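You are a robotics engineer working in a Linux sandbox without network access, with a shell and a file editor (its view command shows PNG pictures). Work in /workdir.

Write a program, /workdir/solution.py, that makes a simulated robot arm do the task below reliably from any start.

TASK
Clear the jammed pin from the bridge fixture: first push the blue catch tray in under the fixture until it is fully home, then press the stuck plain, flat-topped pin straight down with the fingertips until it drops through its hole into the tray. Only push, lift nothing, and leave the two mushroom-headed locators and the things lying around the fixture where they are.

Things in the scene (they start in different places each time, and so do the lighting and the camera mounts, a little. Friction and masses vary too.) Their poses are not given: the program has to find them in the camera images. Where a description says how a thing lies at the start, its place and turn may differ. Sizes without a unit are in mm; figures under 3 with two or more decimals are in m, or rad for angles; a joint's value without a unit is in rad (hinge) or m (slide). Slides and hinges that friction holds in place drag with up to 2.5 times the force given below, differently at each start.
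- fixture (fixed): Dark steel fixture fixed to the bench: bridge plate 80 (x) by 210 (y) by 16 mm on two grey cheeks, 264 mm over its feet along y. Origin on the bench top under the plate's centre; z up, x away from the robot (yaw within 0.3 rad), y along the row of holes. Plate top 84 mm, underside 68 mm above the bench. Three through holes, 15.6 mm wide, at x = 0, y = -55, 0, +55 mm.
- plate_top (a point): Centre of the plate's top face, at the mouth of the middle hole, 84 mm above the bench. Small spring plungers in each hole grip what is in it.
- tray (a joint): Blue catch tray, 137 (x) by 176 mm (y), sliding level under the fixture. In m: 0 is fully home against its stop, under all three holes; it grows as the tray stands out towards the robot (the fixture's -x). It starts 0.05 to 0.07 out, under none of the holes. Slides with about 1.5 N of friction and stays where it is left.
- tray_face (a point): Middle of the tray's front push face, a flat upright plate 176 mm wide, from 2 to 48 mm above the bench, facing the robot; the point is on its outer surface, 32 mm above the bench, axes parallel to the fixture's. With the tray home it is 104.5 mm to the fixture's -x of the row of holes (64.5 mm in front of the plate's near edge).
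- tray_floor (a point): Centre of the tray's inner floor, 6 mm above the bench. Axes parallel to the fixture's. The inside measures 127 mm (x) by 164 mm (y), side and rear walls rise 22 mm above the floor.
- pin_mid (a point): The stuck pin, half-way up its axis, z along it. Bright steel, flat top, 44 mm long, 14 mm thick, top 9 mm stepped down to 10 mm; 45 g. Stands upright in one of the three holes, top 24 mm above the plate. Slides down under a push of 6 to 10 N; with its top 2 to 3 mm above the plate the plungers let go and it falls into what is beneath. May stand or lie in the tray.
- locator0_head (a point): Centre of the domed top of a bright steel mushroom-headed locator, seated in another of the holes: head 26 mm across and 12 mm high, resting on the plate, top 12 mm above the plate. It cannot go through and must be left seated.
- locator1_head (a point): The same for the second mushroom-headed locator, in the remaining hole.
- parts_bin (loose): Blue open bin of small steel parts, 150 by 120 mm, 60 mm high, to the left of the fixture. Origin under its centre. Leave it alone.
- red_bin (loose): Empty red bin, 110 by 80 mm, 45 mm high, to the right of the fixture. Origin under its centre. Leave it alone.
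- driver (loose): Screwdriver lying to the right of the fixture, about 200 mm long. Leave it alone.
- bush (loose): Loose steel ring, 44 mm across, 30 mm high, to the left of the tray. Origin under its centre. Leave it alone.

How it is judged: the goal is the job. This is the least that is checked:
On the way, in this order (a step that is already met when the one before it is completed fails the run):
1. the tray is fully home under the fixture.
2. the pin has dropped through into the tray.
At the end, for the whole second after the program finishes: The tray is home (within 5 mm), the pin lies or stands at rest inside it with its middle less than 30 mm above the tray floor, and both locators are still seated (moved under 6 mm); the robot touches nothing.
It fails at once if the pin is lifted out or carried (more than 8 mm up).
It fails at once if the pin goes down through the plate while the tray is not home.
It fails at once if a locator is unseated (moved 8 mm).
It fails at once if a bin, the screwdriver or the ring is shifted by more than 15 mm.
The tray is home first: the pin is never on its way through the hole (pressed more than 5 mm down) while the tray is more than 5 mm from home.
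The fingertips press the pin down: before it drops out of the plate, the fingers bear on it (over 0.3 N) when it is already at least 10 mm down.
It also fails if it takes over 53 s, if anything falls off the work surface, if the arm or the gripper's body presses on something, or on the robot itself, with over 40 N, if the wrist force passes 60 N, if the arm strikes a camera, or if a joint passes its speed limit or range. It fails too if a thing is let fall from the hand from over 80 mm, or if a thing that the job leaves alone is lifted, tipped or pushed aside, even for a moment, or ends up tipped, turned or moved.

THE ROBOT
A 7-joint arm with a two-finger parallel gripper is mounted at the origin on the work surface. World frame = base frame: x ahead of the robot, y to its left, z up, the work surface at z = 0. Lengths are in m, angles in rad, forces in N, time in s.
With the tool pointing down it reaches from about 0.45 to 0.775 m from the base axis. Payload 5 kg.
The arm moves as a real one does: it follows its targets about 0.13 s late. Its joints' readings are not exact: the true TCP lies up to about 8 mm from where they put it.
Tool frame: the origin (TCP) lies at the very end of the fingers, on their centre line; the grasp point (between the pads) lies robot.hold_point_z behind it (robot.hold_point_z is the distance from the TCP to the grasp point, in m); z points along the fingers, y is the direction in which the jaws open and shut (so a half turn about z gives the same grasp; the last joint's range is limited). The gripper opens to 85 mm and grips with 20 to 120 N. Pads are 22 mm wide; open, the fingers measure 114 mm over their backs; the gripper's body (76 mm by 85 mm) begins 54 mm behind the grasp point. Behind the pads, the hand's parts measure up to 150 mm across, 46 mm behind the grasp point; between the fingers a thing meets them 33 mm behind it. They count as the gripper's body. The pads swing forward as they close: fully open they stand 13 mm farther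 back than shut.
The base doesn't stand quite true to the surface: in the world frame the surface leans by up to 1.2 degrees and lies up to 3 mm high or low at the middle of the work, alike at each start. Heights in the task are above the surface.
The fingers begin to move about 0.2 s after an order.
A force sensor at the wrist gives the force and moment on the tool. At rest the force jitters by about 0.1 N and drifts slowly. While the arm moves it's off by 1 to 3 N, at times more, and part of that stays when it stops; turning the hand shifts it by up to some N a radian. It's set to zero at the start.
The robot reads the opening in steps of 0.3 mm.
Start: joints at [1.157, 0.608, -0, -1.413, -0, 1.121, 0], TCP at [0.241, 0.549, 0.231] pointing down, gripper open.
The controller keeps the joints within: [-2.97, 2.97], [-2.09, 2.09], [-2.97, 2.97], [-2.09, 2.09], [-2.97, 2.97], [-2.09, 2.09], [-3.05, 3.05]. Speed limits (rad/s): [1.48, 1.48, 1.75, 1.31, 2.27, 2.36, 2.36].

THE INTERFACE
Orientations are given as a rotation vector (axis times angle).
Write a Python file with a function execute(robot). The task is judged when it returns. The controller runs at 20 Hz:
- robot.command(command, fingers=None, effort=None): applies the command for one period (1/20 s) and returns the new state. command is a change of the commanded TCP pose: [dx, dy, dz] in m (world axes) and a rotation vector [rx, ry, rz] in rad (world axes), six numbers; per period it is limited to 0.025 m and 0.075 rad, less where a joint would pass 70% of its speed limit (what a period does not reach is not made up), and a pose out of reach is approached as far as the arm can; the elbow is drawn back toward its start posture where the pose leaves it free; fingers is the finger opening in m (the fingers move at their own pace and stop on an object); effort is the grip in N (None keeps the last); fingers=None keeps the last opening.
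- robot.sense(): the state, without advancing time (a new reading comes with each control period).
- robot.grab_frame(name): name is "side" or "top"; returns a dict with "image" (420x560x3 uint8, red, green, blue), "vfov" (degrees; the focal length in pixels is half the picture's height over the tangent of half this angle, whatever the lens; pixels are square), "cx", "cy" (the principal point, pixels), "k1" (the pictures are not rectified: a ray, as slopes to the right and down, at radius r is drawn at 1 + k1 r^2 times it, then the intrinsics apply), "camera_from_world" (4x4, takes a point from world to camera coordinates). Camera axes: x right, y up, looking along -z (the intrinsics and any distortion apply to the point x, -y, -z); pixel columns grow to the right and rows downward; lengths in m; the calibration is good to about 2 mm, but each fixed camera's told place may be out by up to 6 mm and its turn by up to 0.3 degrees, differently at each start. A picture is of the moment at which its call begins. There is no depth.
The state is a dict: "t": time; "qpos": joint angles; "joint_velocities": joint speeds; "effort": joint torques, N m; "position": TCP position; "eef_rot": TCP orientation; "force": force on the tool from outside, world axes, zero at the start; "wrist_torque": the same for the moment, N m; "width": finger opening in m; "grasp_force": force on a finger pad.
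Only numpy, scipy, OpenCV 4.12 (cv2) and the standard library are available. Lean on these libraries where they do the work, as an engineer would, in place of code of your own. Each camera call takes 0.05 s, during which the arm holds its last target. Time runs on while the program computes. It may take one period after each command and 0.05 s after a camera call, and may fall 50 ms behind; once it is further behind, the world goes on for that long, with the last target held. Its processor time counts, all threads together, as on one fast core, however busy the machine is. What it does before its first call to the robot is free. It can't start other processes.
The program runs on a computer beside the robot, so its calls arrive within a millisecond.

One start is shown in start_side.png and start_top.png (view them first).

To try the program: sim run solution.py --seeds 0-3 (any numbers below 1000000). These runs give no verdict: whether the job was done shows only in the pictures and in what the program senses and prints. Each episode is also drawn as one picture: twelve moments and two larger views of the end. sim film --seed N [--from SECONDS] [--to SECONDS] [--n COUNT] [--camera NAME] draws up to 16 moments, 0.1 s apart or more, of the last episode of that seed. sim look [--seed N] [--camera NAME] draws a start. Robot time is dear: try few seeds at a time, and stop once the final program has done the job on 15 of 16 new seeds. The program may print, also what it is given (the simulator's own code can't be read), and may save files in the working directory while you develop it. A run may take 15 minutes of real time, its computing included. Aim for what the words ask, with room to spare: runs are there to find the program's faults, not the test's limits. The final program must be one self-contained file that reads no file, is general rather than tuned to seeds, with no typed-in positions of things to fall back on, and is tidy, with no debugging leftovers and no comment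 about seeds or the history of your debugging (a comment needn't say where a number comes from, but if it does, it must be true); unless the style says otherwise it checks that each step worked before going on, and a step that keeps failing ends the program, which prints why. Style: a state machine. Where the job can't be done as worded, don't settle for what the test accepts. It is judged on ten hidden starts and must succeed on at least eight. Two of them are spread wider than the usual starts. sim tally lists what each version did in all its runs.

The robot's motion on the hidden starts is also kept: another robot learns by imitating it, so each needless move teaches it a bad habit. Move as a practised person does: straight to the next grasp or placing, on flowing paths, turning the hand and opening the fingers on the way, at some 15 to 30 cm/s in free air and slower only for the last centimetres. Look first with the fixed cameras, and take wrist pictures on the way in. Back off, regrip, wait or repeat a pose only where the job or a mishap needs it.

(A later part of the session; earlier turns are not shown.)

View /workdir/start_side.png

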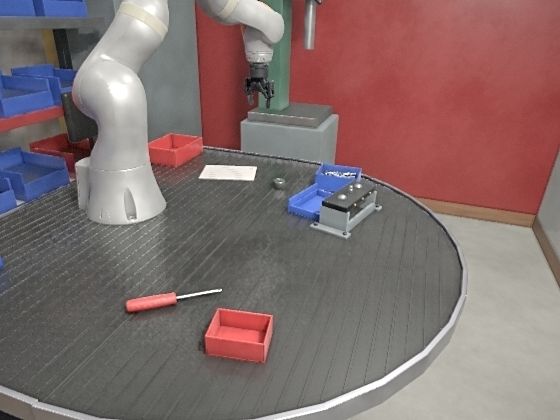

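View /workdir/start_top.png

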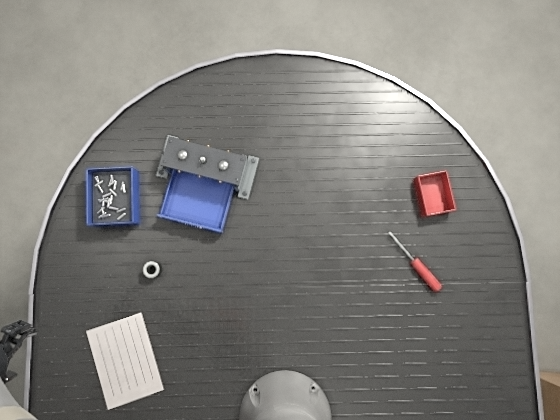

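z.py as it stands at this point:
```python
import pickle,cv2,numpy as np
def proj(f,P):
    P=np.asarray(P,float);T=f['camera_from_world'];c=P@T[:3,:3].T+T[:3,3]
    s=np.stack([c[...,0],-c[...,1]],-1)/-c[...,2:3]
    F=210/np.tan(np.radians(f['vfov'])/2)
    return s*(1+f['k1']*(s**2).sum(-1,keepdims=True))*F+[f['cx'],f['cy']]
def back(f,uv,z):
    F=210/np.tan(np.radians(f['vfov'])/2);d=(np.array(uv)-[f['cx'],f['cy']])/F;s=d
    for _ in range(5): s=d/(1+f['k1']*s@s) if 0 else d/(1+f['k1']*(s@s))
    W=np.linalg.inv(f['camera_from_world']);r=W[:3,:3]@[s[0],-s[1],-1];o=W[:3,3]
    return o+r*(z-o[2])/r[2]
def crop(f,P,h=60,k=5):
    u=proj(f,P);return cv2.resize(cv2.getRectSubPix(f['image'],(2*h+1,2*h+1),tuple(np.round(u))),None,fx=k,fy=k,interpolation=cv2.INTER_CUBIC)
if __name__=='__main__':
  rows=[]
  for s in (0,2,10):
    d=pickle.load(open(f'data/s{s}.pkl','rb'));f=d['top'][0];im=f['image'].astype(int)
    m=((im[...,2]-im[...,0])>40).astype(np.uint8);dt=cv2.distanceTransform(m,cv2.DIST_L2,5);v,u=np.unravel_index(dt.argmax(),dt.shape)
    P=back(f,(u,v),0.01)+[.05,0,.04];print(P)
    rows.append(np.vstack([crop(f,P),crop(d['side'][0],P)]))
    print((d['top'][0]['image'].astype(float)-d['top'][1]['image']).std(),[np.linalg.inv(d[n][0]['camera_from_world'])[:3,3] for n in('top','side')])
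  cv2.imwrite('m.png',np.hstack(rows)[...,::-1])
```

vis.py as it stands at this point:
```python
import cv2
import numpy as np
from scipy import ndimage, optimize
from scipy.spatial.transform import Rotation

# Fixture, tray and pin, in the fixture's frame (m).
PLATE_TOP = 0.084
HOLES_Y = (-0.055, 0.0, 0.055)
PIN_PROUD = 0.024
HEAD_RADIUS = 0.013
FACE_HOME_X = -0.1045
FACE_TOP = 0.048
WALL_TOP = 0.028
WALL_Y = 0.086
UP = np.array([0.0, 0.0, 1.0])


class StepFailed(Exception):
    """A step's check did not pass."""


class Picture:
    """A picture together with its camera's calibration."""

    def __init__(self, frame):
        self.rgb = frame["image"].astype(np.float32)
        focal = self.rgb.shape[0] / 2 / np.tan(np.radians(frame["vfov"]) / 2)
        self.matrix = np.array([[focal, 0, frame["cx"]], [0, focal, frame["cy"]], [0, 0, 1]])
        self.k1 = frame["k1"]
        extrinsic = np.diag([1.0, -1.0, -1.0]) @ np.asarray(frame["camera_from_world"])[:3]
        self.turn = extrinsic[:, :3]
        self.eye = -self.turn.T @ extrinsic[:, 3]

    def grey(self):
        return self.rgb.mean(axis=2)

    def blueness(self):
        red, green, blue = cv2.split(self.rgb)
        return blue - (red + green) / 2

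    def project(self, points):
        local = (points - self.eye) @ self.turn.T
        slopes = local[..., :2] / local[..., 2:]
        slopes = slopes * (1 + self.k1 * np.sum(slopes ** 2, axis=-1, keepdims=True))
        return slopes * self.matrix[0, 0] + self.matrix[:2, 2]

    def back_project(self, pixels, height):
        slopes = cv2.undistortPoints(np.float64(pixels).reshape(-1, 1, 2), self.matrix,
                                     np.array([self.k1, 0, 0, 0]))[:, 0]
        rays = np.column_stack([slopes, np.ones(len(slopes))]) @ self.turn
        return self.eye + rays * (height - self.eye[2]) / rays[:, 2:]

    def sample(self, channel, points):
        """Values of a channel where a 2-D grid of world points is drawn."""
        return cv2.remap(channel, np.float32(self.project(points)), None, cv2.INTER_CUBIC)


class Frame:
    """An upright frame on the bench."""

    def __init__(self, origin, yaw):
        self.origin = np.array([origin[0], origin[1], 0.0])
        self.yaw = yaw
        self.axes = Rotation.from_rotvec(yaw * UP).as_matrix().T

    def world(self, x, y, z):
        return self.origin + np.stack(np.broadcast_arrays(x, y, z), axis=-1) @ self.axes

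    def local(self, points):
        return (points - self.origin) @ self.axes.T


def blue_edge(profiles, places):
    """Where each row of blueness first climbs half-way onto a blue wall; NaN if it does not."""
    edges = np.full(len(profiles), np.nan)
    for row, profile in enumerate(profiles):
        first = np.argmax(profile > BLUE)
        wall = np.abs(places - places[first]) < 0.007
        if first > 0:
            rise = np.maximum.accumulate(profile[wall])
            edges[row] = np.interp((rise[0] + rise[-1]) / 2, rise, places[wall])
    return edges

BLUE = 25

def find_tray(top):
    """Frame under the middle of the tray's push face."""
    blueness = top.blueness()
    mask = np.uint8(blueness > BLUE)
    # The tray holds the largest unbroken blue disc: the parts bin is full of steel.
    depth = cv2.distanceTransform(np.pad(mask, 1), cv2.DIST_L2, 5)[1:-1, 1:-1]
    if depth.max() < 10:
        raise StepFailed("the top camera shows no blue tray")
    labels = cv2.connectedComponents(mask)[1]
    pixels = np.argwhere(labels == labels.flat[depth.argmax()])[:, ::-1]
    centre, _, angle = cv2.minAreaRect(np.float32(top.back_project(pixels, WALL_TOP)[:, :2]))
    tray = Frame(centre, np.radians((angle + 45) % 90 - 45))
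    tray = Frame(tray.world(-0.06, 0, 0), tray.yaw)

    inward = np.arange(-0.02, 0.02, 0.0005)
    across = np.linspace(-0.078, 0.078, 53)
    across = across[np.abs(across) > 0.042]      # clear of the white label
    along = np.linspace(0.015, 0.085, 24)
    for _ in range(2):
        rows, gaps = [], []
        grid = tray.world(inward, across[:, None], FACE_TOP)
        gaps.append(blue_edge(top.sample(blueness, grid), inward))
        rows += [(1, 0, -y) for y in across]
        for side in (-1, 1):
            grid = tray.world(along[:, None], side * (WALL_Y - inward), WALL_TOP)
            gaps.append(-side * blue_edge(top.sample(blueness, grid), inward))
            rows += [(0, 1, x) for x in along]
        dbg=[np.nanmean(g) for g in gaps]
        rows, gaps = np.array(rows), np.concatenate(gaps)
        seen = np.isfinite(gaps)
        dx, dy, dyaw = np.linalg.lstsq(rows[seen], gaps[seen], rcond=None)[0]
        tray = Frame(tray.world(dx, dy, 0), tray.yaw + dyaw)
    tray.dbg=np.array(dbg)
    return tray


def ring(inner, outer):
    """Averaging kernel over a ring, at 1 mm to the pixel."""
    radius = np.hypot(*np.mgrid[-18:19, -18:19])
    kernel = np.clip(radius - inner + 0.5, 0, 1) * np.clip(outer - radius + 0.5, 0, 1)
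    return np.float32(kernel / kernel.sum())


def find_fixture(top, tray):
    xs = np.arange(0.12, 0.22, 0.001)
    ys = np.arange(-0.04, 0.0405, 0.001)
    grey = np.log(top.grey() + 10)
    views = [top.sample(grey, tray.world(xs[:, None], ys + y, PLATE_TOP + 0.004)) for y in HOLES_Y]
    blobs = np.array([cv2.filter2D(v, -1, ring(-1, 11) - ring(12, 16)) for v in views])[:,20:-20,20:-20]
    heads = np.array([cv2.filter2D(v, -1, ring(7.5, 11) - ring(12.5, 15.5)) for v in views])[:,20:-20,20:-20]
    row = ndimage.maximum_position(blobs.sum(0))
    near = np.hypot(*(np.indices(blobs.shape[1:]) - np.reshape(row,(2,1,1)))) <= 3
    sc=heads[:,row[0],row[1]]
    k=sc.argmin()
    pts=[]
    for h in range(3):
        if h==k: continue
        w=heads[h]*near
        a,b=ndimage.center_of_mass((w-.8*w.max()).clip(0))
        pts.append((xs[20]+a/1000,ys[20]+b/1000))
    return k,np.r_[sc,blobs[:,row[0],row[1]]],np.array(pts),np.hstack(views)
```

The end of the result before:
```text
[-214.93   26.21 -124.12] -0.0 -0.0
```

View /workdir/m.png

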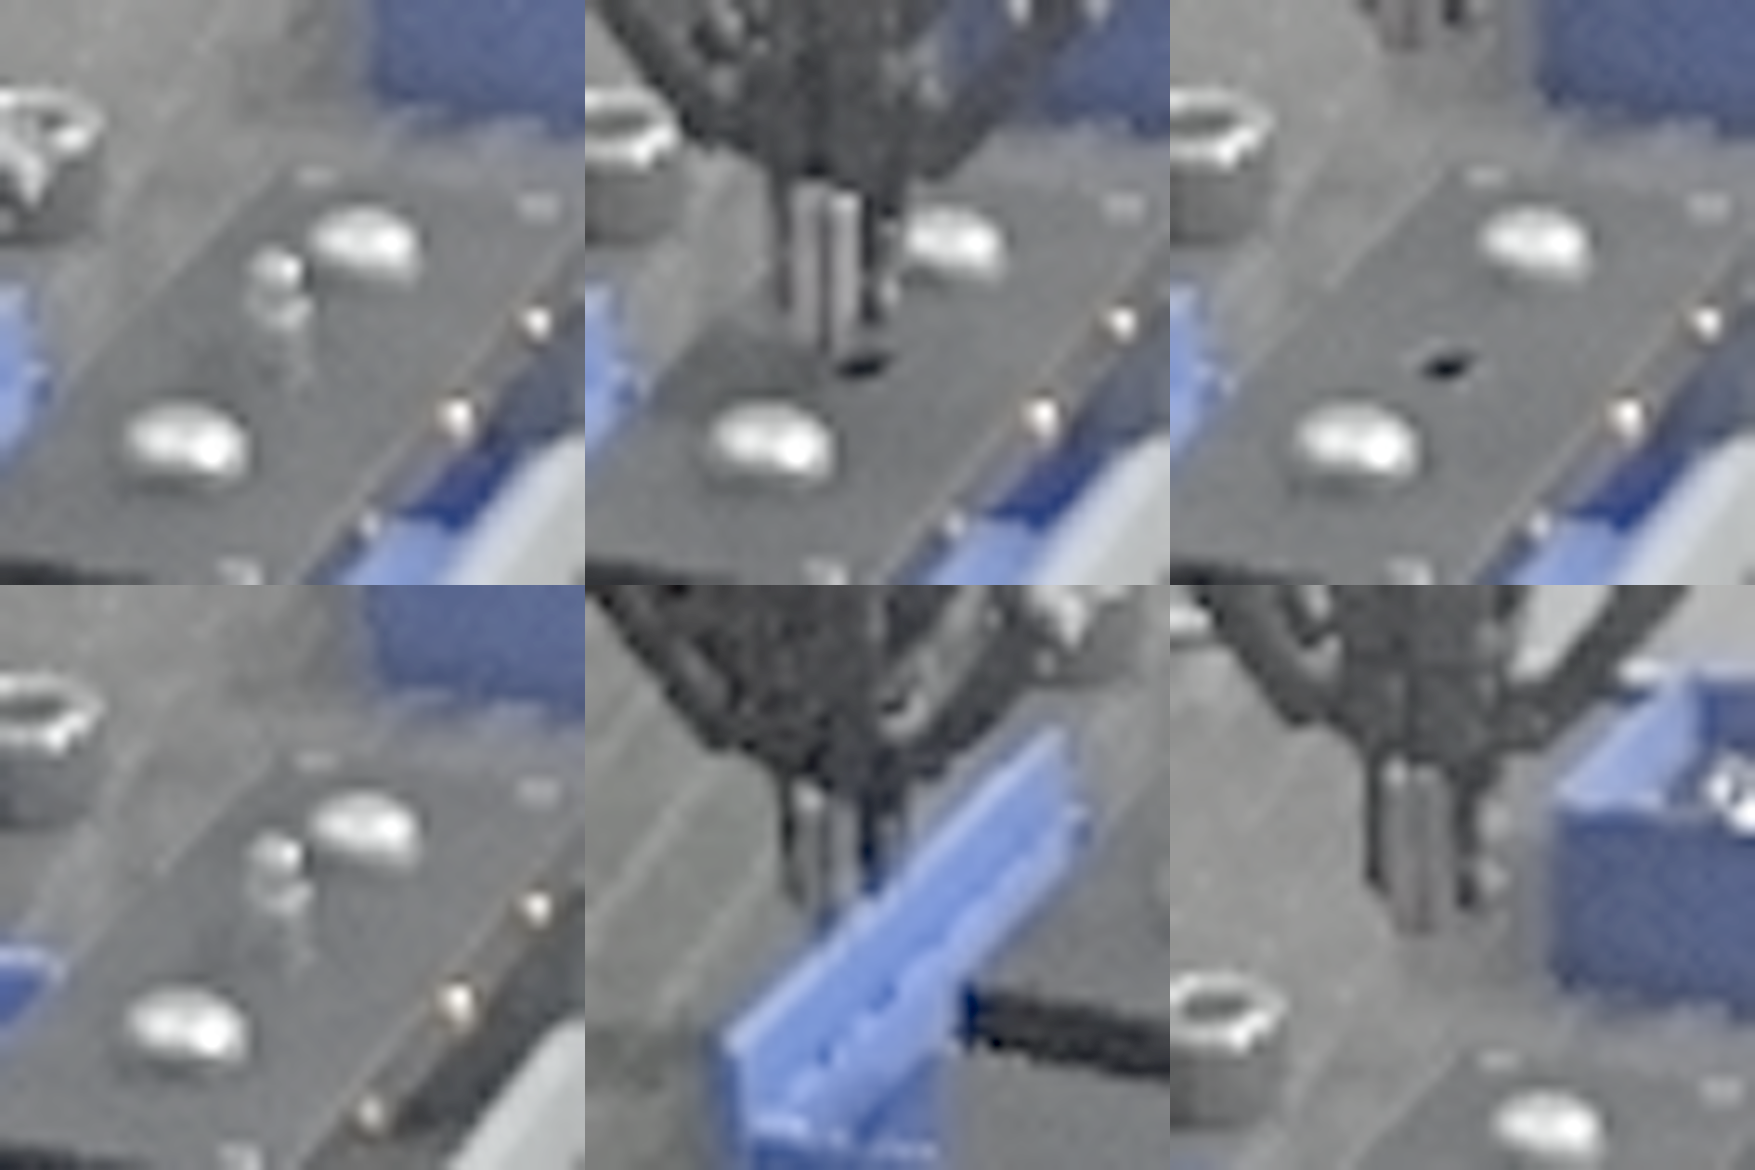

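```bash
cd /workdir; cat > solution.py <<'E'
"""Push the catch tray home, then press the jammed pin through the bridge plate into it.

The top camera finds the tray, the row of holes and which hole holds the pin. The shut fingers
push the tray to its stop, and that touch fixes the distance to the holes in the arm's own
coordinates. The pads' long side lies along the row, where only the camera gives the place.
"""
import cv2
import numpy as np
from scipy import interpolate, ndimage
from scipy.spatial.transform import Rotation

# The fixture and its parts, in the fixture's frame (m).
PLATE_TOP = 0.084
PIN_TOP = PLATE_TOP + 0.024
HOLES_Y = (-0.055, 0.0, 0.055)
FACE_HOME_X = -0.1045
FACE_TOP = 0.048
WALL_TOP = 0.028
TRAY_HALF_WIDTH = 0.088

# The robot (m, s, N).
PERIOD = 0.05
FINGER_BACK = 0.013         # from the TCP to the back of a shut finger
WRIST_TO_TCP = 0.30
WRIST_MIN_REACH = 0.44
GRIP = 60
ACCELERATION = 0.6
TRAVEL_SPEED = 0.28

# The job (m, s, N).
PUSH_HEIGHT = 0.028
PUSH_SPEED = 0.06
PRESS_SPEED = 0.025
TOUCH_SPEED = 0.012
STOP_FORCE = 7.5            # twice the tray's worst friction
CONTACT_FORCE = 1.5
PRESS_FORCE_LIMIT = 30.0
MIN_STROKE = 0.015          # a press that ends sooner has not freed the pin
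ATTEMPTS = 3

BLUE = 25                   # least excess of blue that counts as the tray's colour
UP = np.array([0.0, 0.0, 1.0])


class StepFailed(Exception):
    """A state's check did not pass; `retry` is the state to go on from."""

    def __init__(self, reason, retry=None):
        super().__init__(reason)
        self.retry = retry


class Frame:
    """An upright frame on the bench."""

    def __init__(self, origin, yaw):
        self.origin = np.array([origin[0], origin[1], 0.0])
        self.yaw = yaw
        self.axes = Rotation.from_rotvec(yaw * UP).as_matrix().T

    def world(self, x, y, z):
        return self.origin + np.stack(np.broadcast_arrays(x, y, z), axis=-1) @ self.axes

    def local(self, points):
        return (points - self.origin) @ self.axes.T


# ---------------------------------------------------------------------------------- seeing

class Picture:
    """A picture together with its camera's calibration."""

    def __init__(self, frame):
        red, green, blue = cv2.split(np.float32(frame["image"]))
        self.brightness = np.log((red + green + blue) / 3 + 10)
        self.blueness = blue - (red + green) / 2
        focal = len(red) / 2 / np.tan(np.radians(frame["vfov"]) / 2)
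        self.matrix = np.array([[focal, 0, frame["cx"]], [0, focal, frame["cy"]], [0, 0, 1]])
        self.lens = np.array([frame["k1"], 0, 0, 0])
        pose = np.diag([1.0, -1.0, -1.0]) @ np.asarray(frame["camera_from_world"])[:3]
        self.turn, self.shift = pose[:, :3], pose[:, 3]
        self.eye = -self.turn.T @ self.shift

    def back_project(self, pixels, height):
        """World points at the given height that are drawn at the pixels."""
        slopes = cv2.undistortPoints(np.float64(pixels)[:, None], self.matrix, self.lens)
        rays = cv2.convertPointsToHomogeneous(slopes)[:, 0] @ self.turn
        return self.eye + rays * (height - self.eye[2]) / rays[:, 2:]

    def sample(self, channel, grid):
        """Values of a channel where a 2-D grid of world points is drawn."""
        pixels = cv2.projectPoints(grid.reshape(-1, 3), cv2.Rodrigues(self.turn)[0], self.shift,
                                   self.matrix, self.lens)[0]
        pixels = np.float32(pixels).reshape(*grid.shape[:2], 2)
        return cv2.remap(channel, pixels, None, cv2.INTER_CUBIC)


def blue_edges(picture, grid, places):
    """For each row of the grid, the place where it first runs onto blue; NaN if it does not."""
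    edges = np.full(len(grid), np.nan)
    for row, profile in enumerate(picture.sample(picture.blueness, grid)):
        first = np.argmax(profile > BLUE)
        if first > 0:
            near = np.abs(places - places[first]) < 0.007
            rise = np.maximum.accumulate(profile[near])
            edges[row] = np.interp((rise[0] + rise[-1]) / 2, rise, places[near])
    return edges


def ring(inner, outer):
    """Kernel that averages over a ring, for views drawn at 1 mm to the pixel."""
    radius = np.hypot(*np.mgrid[-17:18, -17:18])
    kernel = np.clip(radius - inner + 0.5, 0, 1) * np.clip(outer - radius + 0.5, 0, 1)
    return kernel / kernel.sum()


def find_tray(top):
    """Frame under the middle of the tray's push face."""
    # The tray holds the largest unbroken blue disc, since the parts bin is full of steel.
    mask = np.uint8(top.blueness > BLUE)
    depth = cv2.distanceTransform(np.pad(mask, 1), cv2.DIST_L2, 5)[1:-1, 1:-1]
    if depth.max() < 10:
        raise StepFailed("the top camera shows no blue tray")
    labels = cv2.connectedComponents(np.uint8(depth > 3))[1]
    pixels = np.argwhere(labels == labels.flat[depth.argmax()])[:, ::-1]
    points = top.back_project(pixels, WALL_TOP)
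    centre, _, angle = cv2.minAreaRect(np.float32(points[:, :2]))
    tray = Frame(centre, np.radians((angle + 45) % 90 - 45))
    tray = Frame(tray.world(tray.local(points)[:, 0].min(), 0, 0), tray.yaw)

    # Fit the frame to the outline's front edge, beside its white label, and to both sides.
    inward = np.arange(-0.02, 0.02, 0.001)
    across = np.outer([-1, 1], np.linspace(0.045, 0.078, 12)).ravel()
    along = np.linspace(0.015, 0.085, 20)
    design = np.array([(1, 0, -y) for y in across] + 2 * [(0, 1, x) for x in along])
    for _ in range(2):
        gaps = blue_edges(top, tray.world(inward, across[:, None], FACE_TOP), inward)
        for side in (-1, 1):
            grid = tray.world(along[:, None], side * (TRAY_HALF_WIDTH - inward), WALL_TOP)
            gaps = np.append(gaps, -side * blue_edges(top, grid, inward))
        seen = np.isfinite(gaps)
        if seen.mean() < 0.75:
            raise StepFailed("the tray's outline is not clear")
        dx, dy, dyaw = np.linalg.lstsq(design[seen], gaps[seen], rcond=None)[0]
        tray = Frame(tray.world(dx, dy, 0), tray.yaw + dyaw)
    return tray


def find_fixture(top, tray):
    """The fixture's frame and the y of the hole that holds the pin."""
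    xs, ys = np.arange(0.08, 0.22, 0.001), np.arange(-0.03, 0.0305, 0.001)
    views = [top.sample(top.brightness, tray.world(xs[:, None], ys + y, PLATE_TOP + 0.004))
             for y in HOLES_Y]
    discs = cv2.filter2D(sum(views), -1, ring(0, 11) - ring(12, 16))
    i, j = np.add(ndimage.maximum_position(discs[20:-20, 20:-20]), 20)
    # A locator's head is bright out to a radius that the thin pin does not reach.
    rim = ring(7.5, 11) - ring(12.5, 15.5)
    rims = [cv2.filter2D(view, -1, rim)[i, j] for view in views]
    pin, head, _ = np.sort(rims)
    if head < 0.05 or head - pin < 0.15:
        raise StepFailed("the pin cannot be told from the locators")
    return Frame(tray.world(xs[i], ys[j], 0), tray.yaw), HOLES_Y[np.argmin(rims)]


# ---------------------------------------------------------------------------------- moving

class Arm:
    """Moves the shut hand, pointing down, along smooth paths."""

    def __init__(self, robot):
        self.robot = robot
        self.read(robot.sense())
        self.target = self.position
        self.turn = Rotation.from_rotvec(robot.sense()["eef_rot"])
        tool_x = self.turn.apply([1, 0, 0])
        self.yaw = np.arctan2(tool_x[1], tool_x[0])

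    def read(self, state):
        self.position = np.array(state["position"])
        self.force = np.array(state["force"])

    def step(self, target):
        """Command one period. Near the base the hand leans, to keep the elbow in its range."""
        reach = np.hypot(*target[:2])
        lean = 0.008 * np.logaddexp(0, (WRIST_MIN_REACH - reach) / 0.008) / WRIST_TO_TCP
        turn = (Rotation.from_rotvec(lean * np.cross(UP, target) / reach)
                * Rotation.from_euler("xz", [np.pi, self.yaw]))
        change = np.r_[target - self.target, (turn * self.turn.inv()).as_rotvec()]
        self.read(self.robot.command(change, fingers=0.0, effort=GRIP))
        self.target, self.turn = target, turn

    def glide(self, controls, end_speed=0.0, yaw=None):
        """Follow the B-spline of the control points to the last one, turning on the way."""
        controls = np.vstack([self.target, *controls])
        degree = min(3, len(controls) - 1)
        knots = np.pad(np.linspace(0, 1, len(controls) - degree + 1), degree, mode="edge")
        path = interpolate.BSpline(knots, controls, degree)(np.linspace(0, 1, 300))
        chords = np.diff(path, axis=0)
        lengths = np.linalg.norm(chords, axis=1) + 1e-9
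        run = np.r_[0, np.cumsum(lengths)]
        bends = np.linalg.norm(np.diff(chords / lengths[:, None], axis=0), axis=1) / lengths[1:]
        limits = np.r_[0, np.sqrt(ACCELERATION / (bends + 1e-9)).clip(0, TRAVEL_SPEED), end_speed]
        speeds = np.sqrt(np.min(limits ** 2 + 2 * ACCELERATION * abs(run[:, None] - run), axis=1))
        times = np.r_[0, np.cumsum(2 * lengths / (speeds[1:] + speeds[:-1]))]
        ticks = np.linspace(0, times[-1], int(times[-1] / PERIOD) + 2)[1:]
        yaws = np.interp(run, run[[0, -1]], [self.yaw, self.yaw if yaw is None else yaw])
        for pose in interpolate.make_interp_spline(times, np.c_[path, yaws], k=1)(ticks):
            self.yaw = pose[3]
            self.step(pose[:3])


# ----------------------------------------------------------------------- the state machine

class Job:
    """Each state is a method that returns the next state, or None when the job is done."""

    def __init__(self, robot):
        self.robot = robot
        self.arm = Arm(robot)

    def run(self):
        state = self.look
        while state: state=state()

    def picture(self, camera):
        return Picture(self.robot.grab_frame(camera))

    def look(self):
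        top = self.picture("top")
        self.side_before = self.picture("side")
        tray = find_tray(top)
        self.fixture, self.pin_y = find_fixture(top, tray)
        self.face_x = self.fixture.local(tray.origin)[0]
        return self.reach_tray

    def reach_tray(self):
        """Swing round the base, above the things on the bench, and down in front of the tray."""
        arm, fixture = self.arm, self.fixture
        touch_x = self.face_x - FINGER_BACK
        above = fixture.world(touch_x - 0.03, 0, 0.16)
        swing = (arm.target + above) / 2
        swing[:2] *= (np.hypot(*arm.target[:2]) + np.hypot(*above[:2])) / 2 / np.hypot(*swing[:2])
        arm.glide([swing, above, fixture.world(touch_x - 0.033, 0, PUSH_HEIGHT),
                   fixture.world(touch_x - 0.013, 0, PUSH_HEIGHT)],
                  PUSH_SPEED, fixture.yaw + np.pi / 2)
        return self.push_tray

    def push_tray(self):
        """Slide the tray in, slowing as it nears home, until its stop is felt."""
        arm, fixture = self.arm, self.fixture
        forward = fixture.axes[0]
        free = arm.force
        while (free - arm.force) @ forward < STOP_FORCE:
            to_go = FACE_HOME_X - FINGER_BACK - fixture.local(arm.target)[0]
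            if to_go < -0.025:
                raise StepFailed("the tray's stop was not felt")
            speed = np.interp(to_go, [0.008, 0.03], [TOUCH_SPEED, PUSH_SPEED])
            arm.step(arm.target + forward * speed * PERIOD)
        self.stop_x = fixture.local(arm.position)[0]
        arm.step(arm.position - 0.001 * forward)
        return self.reach_pin

    def reach_pin(self):
        """Arc up from the tray, over the plate's edge and down above the pin."""
        world = self.fixture.world
        x, y = self.stop_x + FINGER_BACK - FACE_HOME_X, self.pin_y
        self.picture('top');self.picture('side')
        self.arm.glide([world(self.stop_x - 0.008, 0, FACE_TOP - 0.005),
                        world(self.stop_x - 0.008, 0, PIN_TOP + 0.025),
                        world(x, y, PIN_TOP + 0.055), world(x, y, PIN_TOP + 0.018)], PRESS_SPEED)
        return self.press_pin

    def press_pin(self):
        """Press straight down until the pin's resistance vanishes."""
        arm = self.arm
        free = []
        for _ in range(5):
            arm.step(arm.target - UP * PRESS_SPEED * PERIOD)
            free.append(arm.force[2])
        loads=[];shot=False
        while True:
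            load = arm.force[2] - np.median(free[-5:])
            if not loads and load < CONTACT_FORCE:
                free.append(arm.force[2])
                touch_z = arm.position[2]
            else:
                loads.append(load)
            stroke = touch_z - arm.position[2]
            if stroke>.008 and not shot: shot=True;self.picture('side');self.picture('top')
            if load > PRESS_FORCE_LIMIT or stroke>.0235 or (loads and load < 0.35*np.median(loads)): break
            speed = np.interp(stroke, [0.01, 0.016], [PRESS_SPEED, TOUCH_SPEED])
            arm.step(arm.target - UP * speed * PERIOD)
        print('fx',self.fixture.origin[:2].round(3),round(self.fixture.yaw,2),self.pin_y,'stop',round(self.stop_x*1e3,1),'touch',round(touch_z*1e3,1),'stroke',round(stroke*1e3,1),np.round(loads[::3],1),np.round(loads[-5:],1))
        return self.withdraw

    def withdraw(self):
        self.arm.glide([self.arm.target + 0.07 * UP])
        self.picture('side')


def execute(robot):
    Job(robot).run()
E
cat > wrap.txt <<'E'

import pickle
class Tap:
    def __init__(s,r): s.r=r;s.log=[];s.pics=[]
    def sense(s): return s.r.sense()
    def command(s,*a,**k):
        st=s.r.command(*a,**k);s.log.append(st);return st
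    def grab_frame(s,n):
        st=s.r.sense();f=s.r.grab_frame(n);s.pics.append((n,st,f));return f
def execute(robot):
    t=Tap(robot);j=Job(t)
    try: j.run()
    finally:
        k=int(t.pics[0][2]['image'].sum());print('KEY',k)
        pickle.dump(dict(log=t.log,pics=t.pics,o=j.fixture.origin,yaw=j.fixture.yaw,**{a:b for a,b in vars(j).items() if isinstance(b,float)}),open(f'data/k{k}.pkl','wb'))
E
cat > go.sh <<'E'
cat ${2:-solution.py} wrap.txt > dev.py; sim run dev.py --seeds $1 > run.log; grep -v -e KEY -e printed: run.log | sed 's/peaks (.*limit)//'
python3 - <<'P'
import re,os
for s,k in re.findall(r'seed (\d+):.*?KEY (\d+)',open('run.log').read(),re.S): os.rename(f'data/k{k}.pkl',f'data/r{s}.pkl')
P
E
bash go.sh 7-14
```

```text
seed 7: ran (10.45 s)
  : {'wrist_N': 11.66, 'joint_speed': 0.55}
    fx [0.578 0.046] -0.15 0.0 stop -117.7 touch 105.3 stroke 19.9 [ 2.2  3.5  3.9  3.7  3.2  3.1 -0.2] [ 3.   3.1  2.6  1.3 -0.2]
seed 8: ran (10.3 s)
  : {'wrist_N': 10.9, 'joint_speed': 0.62}
    fx [0.625 0.146] 0.16 0.0 stop -119.1 touch 105.2 stroke 19.2 [2.2 3.4 3.9 3.7 3.6 3.2] [3.4 3.6 3.2 2.7 0.3]
seed 9: ran (10.65 s)
  : {'wrist_N': 12.76, 'joint_speed': 0.44}
    fx [ 0.596 -0.145] 0.15 0.055 stop -128.4 touch 104.0 stroke 19.9 [3.3 4.2 4.1 4.4 4.  3.8 0.1] [3.8 3.8 3.8 3.1 0.1]
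seed 10: ran (11.15 s)
  : {'wrist_N': 11.63, 'joint_speed': 0.59}
    fx [ 0.583 -0.146] -0.2 -0.055 stop -119.0 touch 102.7 stroke 19.9 [ 4.7  4.7  5.   5.2  4.3  4.1 -0. ] [ 4.4  4.1  3.6  2.7 -0. ]
seed 11: ran (10.95 s)
  : {'wrist_N': 12.31, 'joint_speed': 0.44}
    fx [0.608 0.096] -0.26 -0.055 stop -109.8 touch 104.0 stroke 19.3 [4.6 4.7 4.6 4.5 4.3 3.7] [ 4.4  4.1  3.7  2.1 -0.3]
seed 12: ran (10.85 s)
  : {'wrist_N': 15.17, 'joint_speed': 0.67}
    fx [ 0.693 -0.025] -0.18 0.0 stop -117.7 touch 102.5 stroke 19.3 [4.  4.3 4.4 4.5 4.  3.7] [ 3.9  3.9  3.7  2.5 -0.3]
seed 13: ran (9.7 s)
  : {'wrist_N': 14.66, 'joint_speed': 0.52}
    fx [0.561 0.131] -0.14 0.0 stop -122.2 touch 105.2 stroke 19.3 [4.2 4.7 4.7 5.1 4.8 4.1] [4.7 4.8 4.1 3.2 0.3]
seed 14: ran (10.6 s)
  : {'wrist_N': 15.83, 'joint_speed': 0.64}
    fx [0.623 0.038] 0.2 -0.055 stop -120.7 touch 104.0 stroke 19.8 [2.7 4.4 4.7 4.5 4.2 4.6 1.5] [4.6 4.6 4.2 3.5 1.5]
seed 7 drawn, picture: /workdir/pics/film_35_7.png
seed 8 drawn, picture: /workdir/pics/film_35_8.png
seed 9 drawn, picture: /workdir/pics/film_35_9.png
seed 10 drawn, picture: /workdir/pics/film_35_10.png
seed 11 drawn, picture: /workdir/pics/film_35_11.png
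seed 12 drawn, picture: /workdir/pics/film_35_12.png
seed 13 drawn, picture: /workdir/pics/film_35_13.png
seed 14 drawn, picture: /workdir/pics/film_35_14.png
8 run
```

```bash
cd /workdir; cat > show3.py <<'E'
import pickle,sys
from solution import *
from z import crop
g=lambda i:np.uint8(255*(i/255)**.7)
cols=[];tops=[]
for s in range(7,15):
    d=pickle.load(open(f'data/r{s}.pkl','rb'));fx=Frame(d['o'],d['yaw']);P=fx.world(0,d['pin_y'],.1)
    S=[f for n,_,f in d['pics'] if n=='side'];T=[f for n,_,f in d['pics'] if n=='top']
    cols.append(np.hstack([crop(f,P,15,10) for f in (S[0],S[2],S[3])]))
    tops.append(crop(T[1],fx.world(-.08,0,.2),100,2))
cv2.imwrite('m.png',g(np.vstack([np.hstack(cols[i:i+2]) for i in range(0,8,2)]))[...,::-1])
cv2.imwrite('m2.png',np.vstack([np.hstack(tops[i:i+4]) for i in (0,4)])[...,::-1])
E
python3 show3.py
```

View /workdir/m.png

View /workdir/m2.png

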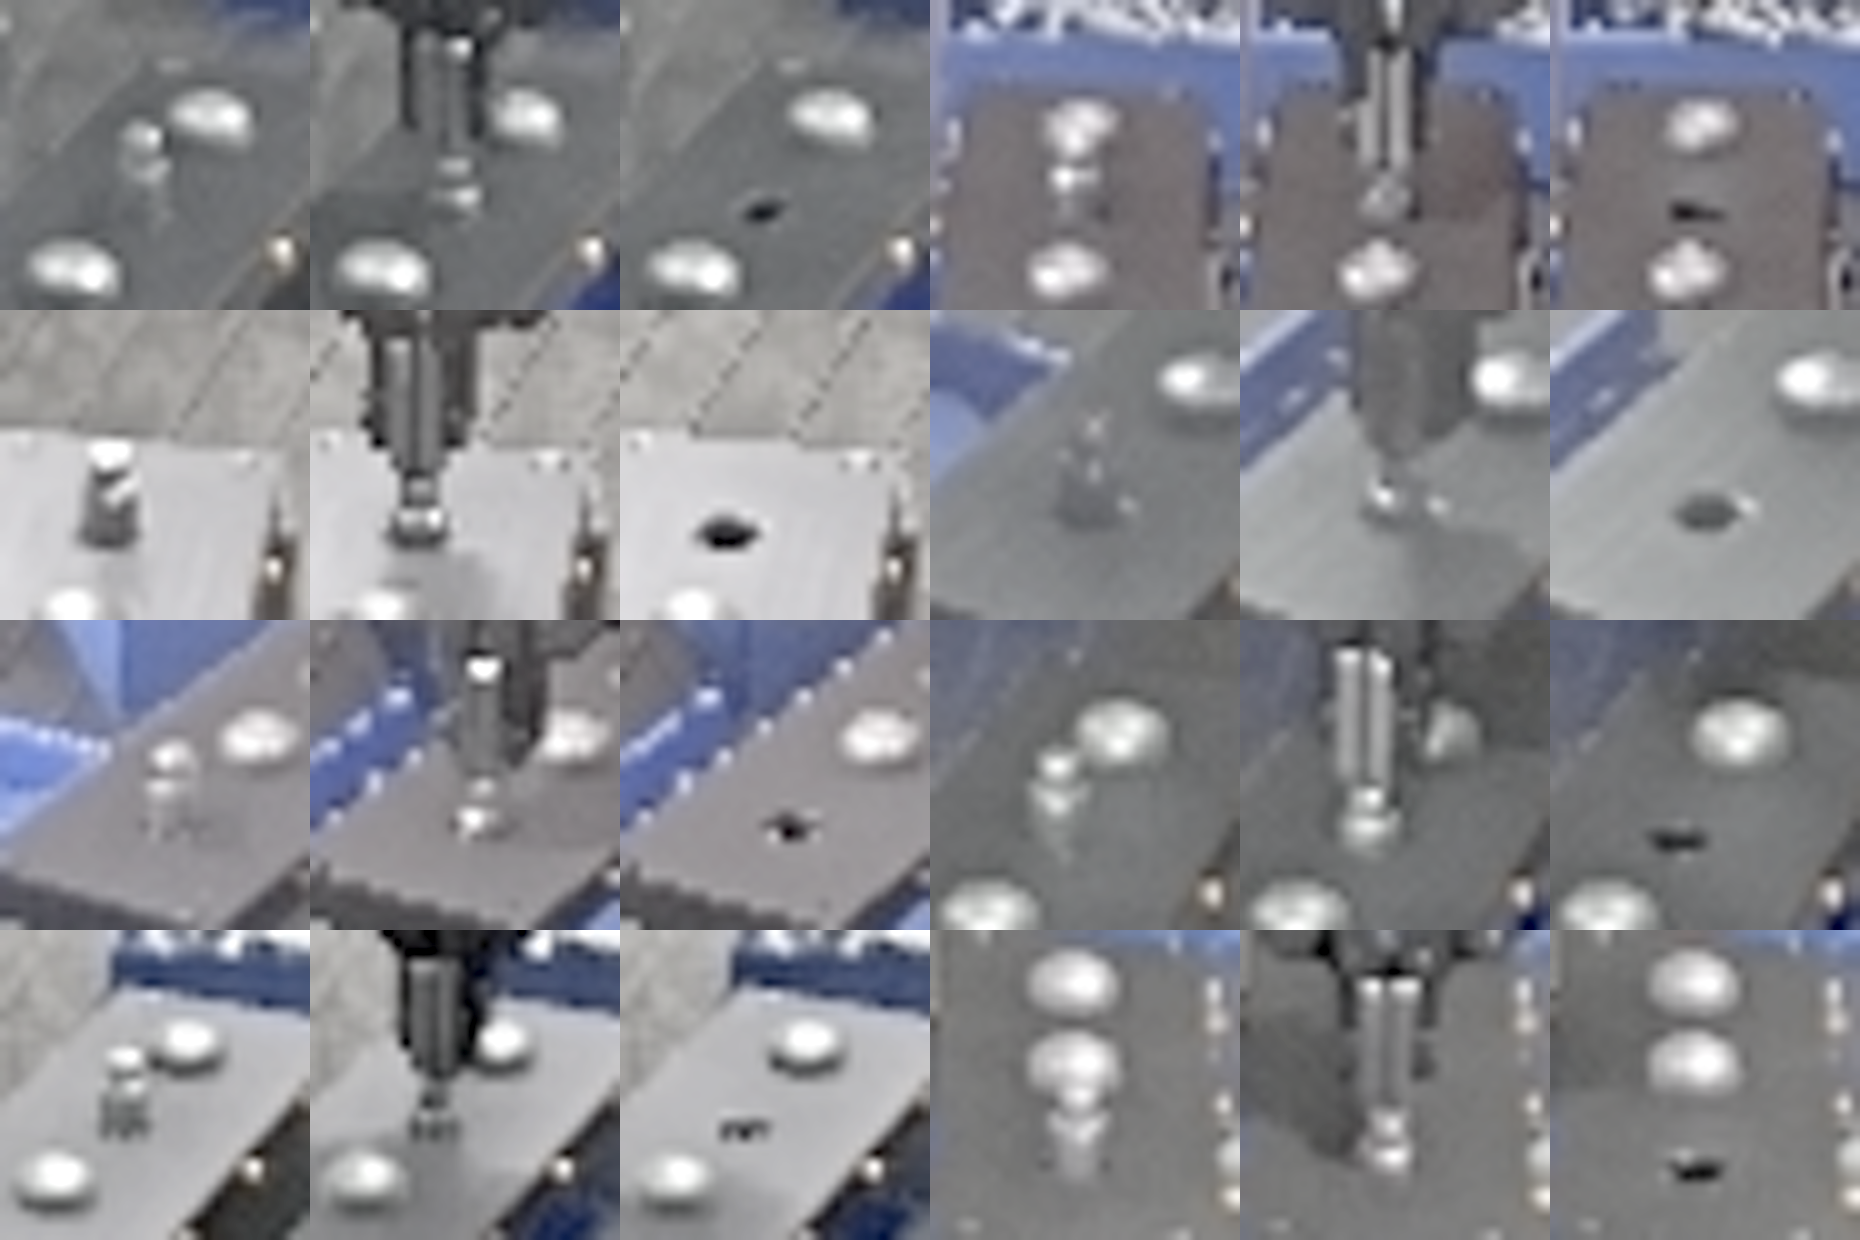

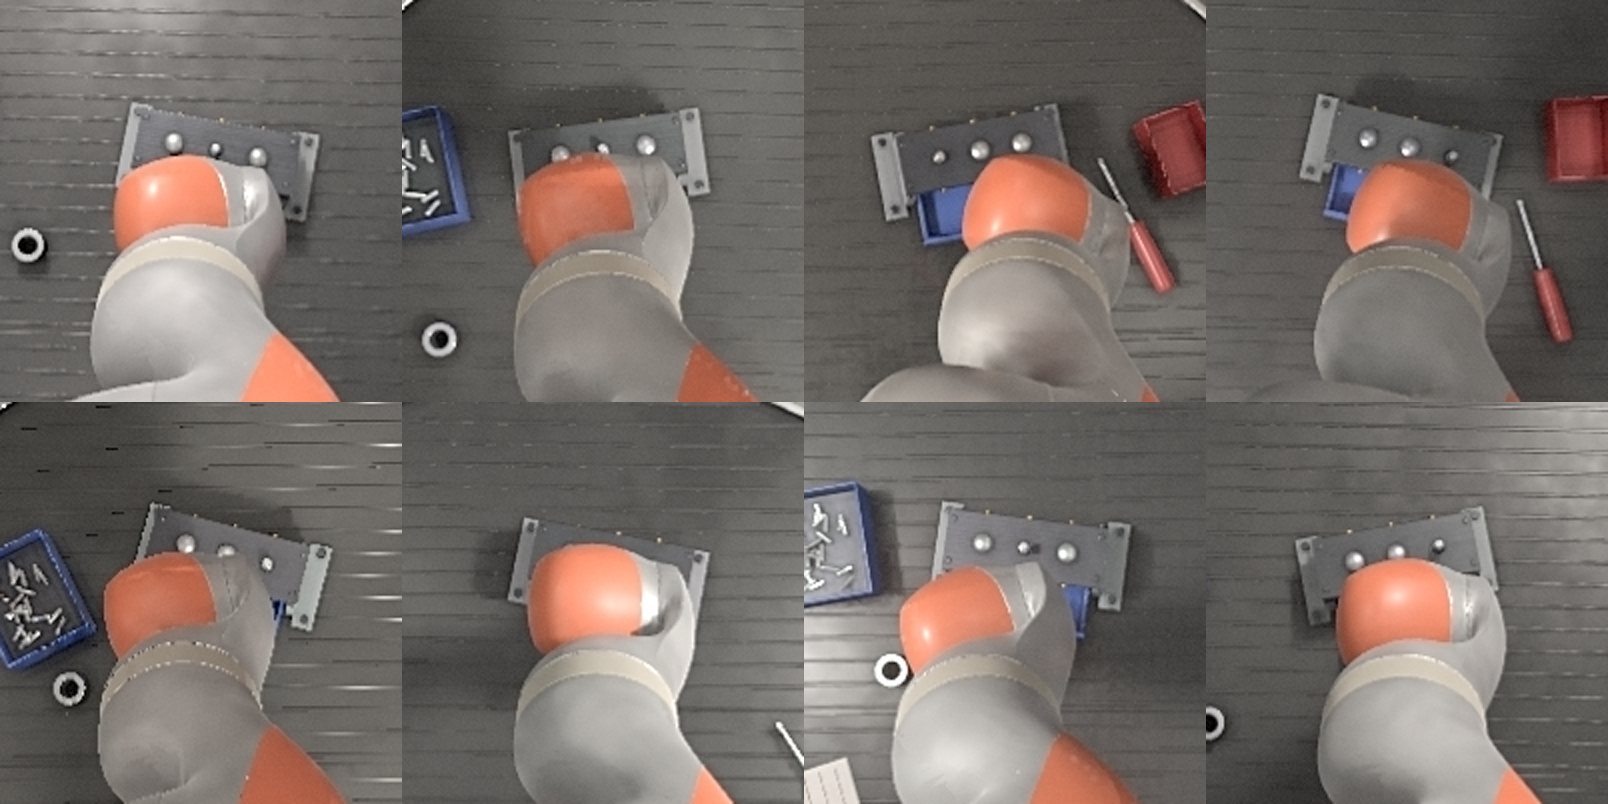

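```bash
cd /workdir; mkdir -p old; cp data/r*.pkl old/; cp solution.py probe.py; cat >> probe.py <<'E'

def probe(self):
    a=self.arm;fx=self.fixture;w=fx.world;x=self.stop_x + FINGER_BACK - FACE_HOME_X
    self.picture('top');r=[]
    pre=[w(self.stop_x-.008,0,.043),w(self.stop_x-.008,0,.15)]
    for s in (1,-1):
        a.glide(pre+[w(x,s*.138,.19),w(x,s*.138,.12),w(x,s*.138,.068)])
        for i in range(5):a.step(a.target)
        f=a.force
        while s*(a.force-f)@fx.axes[1]<3: a.step(a.target-s*fx.axes[1]*.0007)
        r.append(fx.local(a.position)[1]*1000);a.step(a.position+s*fx.axes[1]*.002)
        pre=[w(x,s*.138,.1),w(x,s*.138,.19)]
    self.true_y=float(np.mean(r));print('y',np.mean(r),'half',(r[0]-r[1])/2)
Job.reach_pin=probe
E
bash go.sh 7-13 probe.py | grep -v drawn
cat > cap_an.py <<'E'
import pickle
from solution import *
np.set_printoptions(precision=1,suppress=True,linewidth=200)
for s in range(7,14):
    d=pickle.load(open(f'data/r{s}.pkl','rb'));n,st,f=d['pics'][2];P=Picture(f)
    R=Rotation.from_rotvec(st['eef_rot']);W=st['position']-.2993*R.apply([0,0,1]);F=Frame(W,np.arctan2(W[1],W[0]))
    im=np.float32(f['image']);o=(im[...,0]-im[...,2])/(im[...,0]+10)
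    ys=np.arange(-.1,.1,.0005);out=[]
    for dz in (0,.03,.06):
        v=P.sample(o,F.world(np.linspace(-.01,.01,9)[:,None],ys,W[2]+dz)).mean(0);m=ys[v>.25];out+=[m[-1]*1000,m[0]*1000]
    print(s,round(d['true_y'],1),np.array(out),np.array(out)+d['true_y'],W*1000,st['qpos'][[2,4]]*1000)
E
python3 cap_an.py
```

```text
seed 7: ran (14.55 s)
  : {'wrist_N': 12.0, 'joint_speed': 0.62}
    y -4.693629756835456 half 115.71000443373057
seed 8: ran (14.45 s)
  : {'wrist_N': 10.9, 'joint_speed': 0.61}
    y -3.3015234185297544 half 115.69890503340427
seed 9: ran (14.75 s)
  : {'wrist_N': 13.9, 'joint_speed': 0.44}
    y -8.213351079276848 half 115.45255950001071
seed 10: ran (15.2 s)
  : {'wrist_N': 11.84, 'joint_speed': 0.51}
    y -6.382413633851492 half 115.52825954637757
seed 11: ran (15.0 s)
  : {'wrist_N': 12.31, 'joint_speed': 0.69}
    y -4.094850082338162 half 115.92179776676701
seed 12: ran (14.9 s)
  : {'wrist_N': 15.17, 'joint_speed': 0.69}
    y -8.312324017508345 half 115.77538767039906
seed 13: ran (13.85 s)
  : {'wrist_N': 14.66, 'joint_speed': 0.66}
    y -10.327902463192345 half 115.74024310449258
7 run
7 -4.7 [ 75.5 -41.   71.5 -41.5  67.  -42. ] [ 70.8 -45.7  66.8 -46.2  62.3 -46.7] [462.4  63.5 327.1] [-33.5  45.8]
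8 -3.3 [ 75.5 -41.   70.5 -42.5  65.5 -44. ] [ 72.2 -44.3  67.2 -45.8  62.2 -47.3] [507.9 127.8 327.1] [ 7.8 -9.7]
9 -8.2 [  71.5  -45.    74.  -100.    76.5 -100. ] [  63.3  -53.2   65.8 -108.2   68.3 -108.2] [ 470.2 -164.3  327.1] [-51.7  65.8]
10 -6.4 [ 67.  -52.   68.5 -47.   69.5 -41.5] [ 60.6 -58.4  62.1 -53.4  63.1 -47.9] [ 467.6 -122.4  327.1] [-76.8 101.1]
11 -4.1 [ 81.  -37.   75.5 -38.5  70.  -40.5] [ 76.9 -41.1  71.4 -42.6  65.9 -44.6] [503.  124.8 327.1] [-11.4  15.1]
12 -8.3 [ 76.  -39.   73.5 -36.5  70.5 -34.5] [ 67.7 -47.3  65.2 -44.8  62.2 -42.8] [578.   -3.4 327. ] [-15.1  18.1]
13 -10.3 [ 83.5 -31.5  77.  -34.5  70.  -38. ] [ 73.2 -41.8  66.7 -44.8  59.7 -48.3] [441.4 148.2 327.1] [-11.6  16.5]
```

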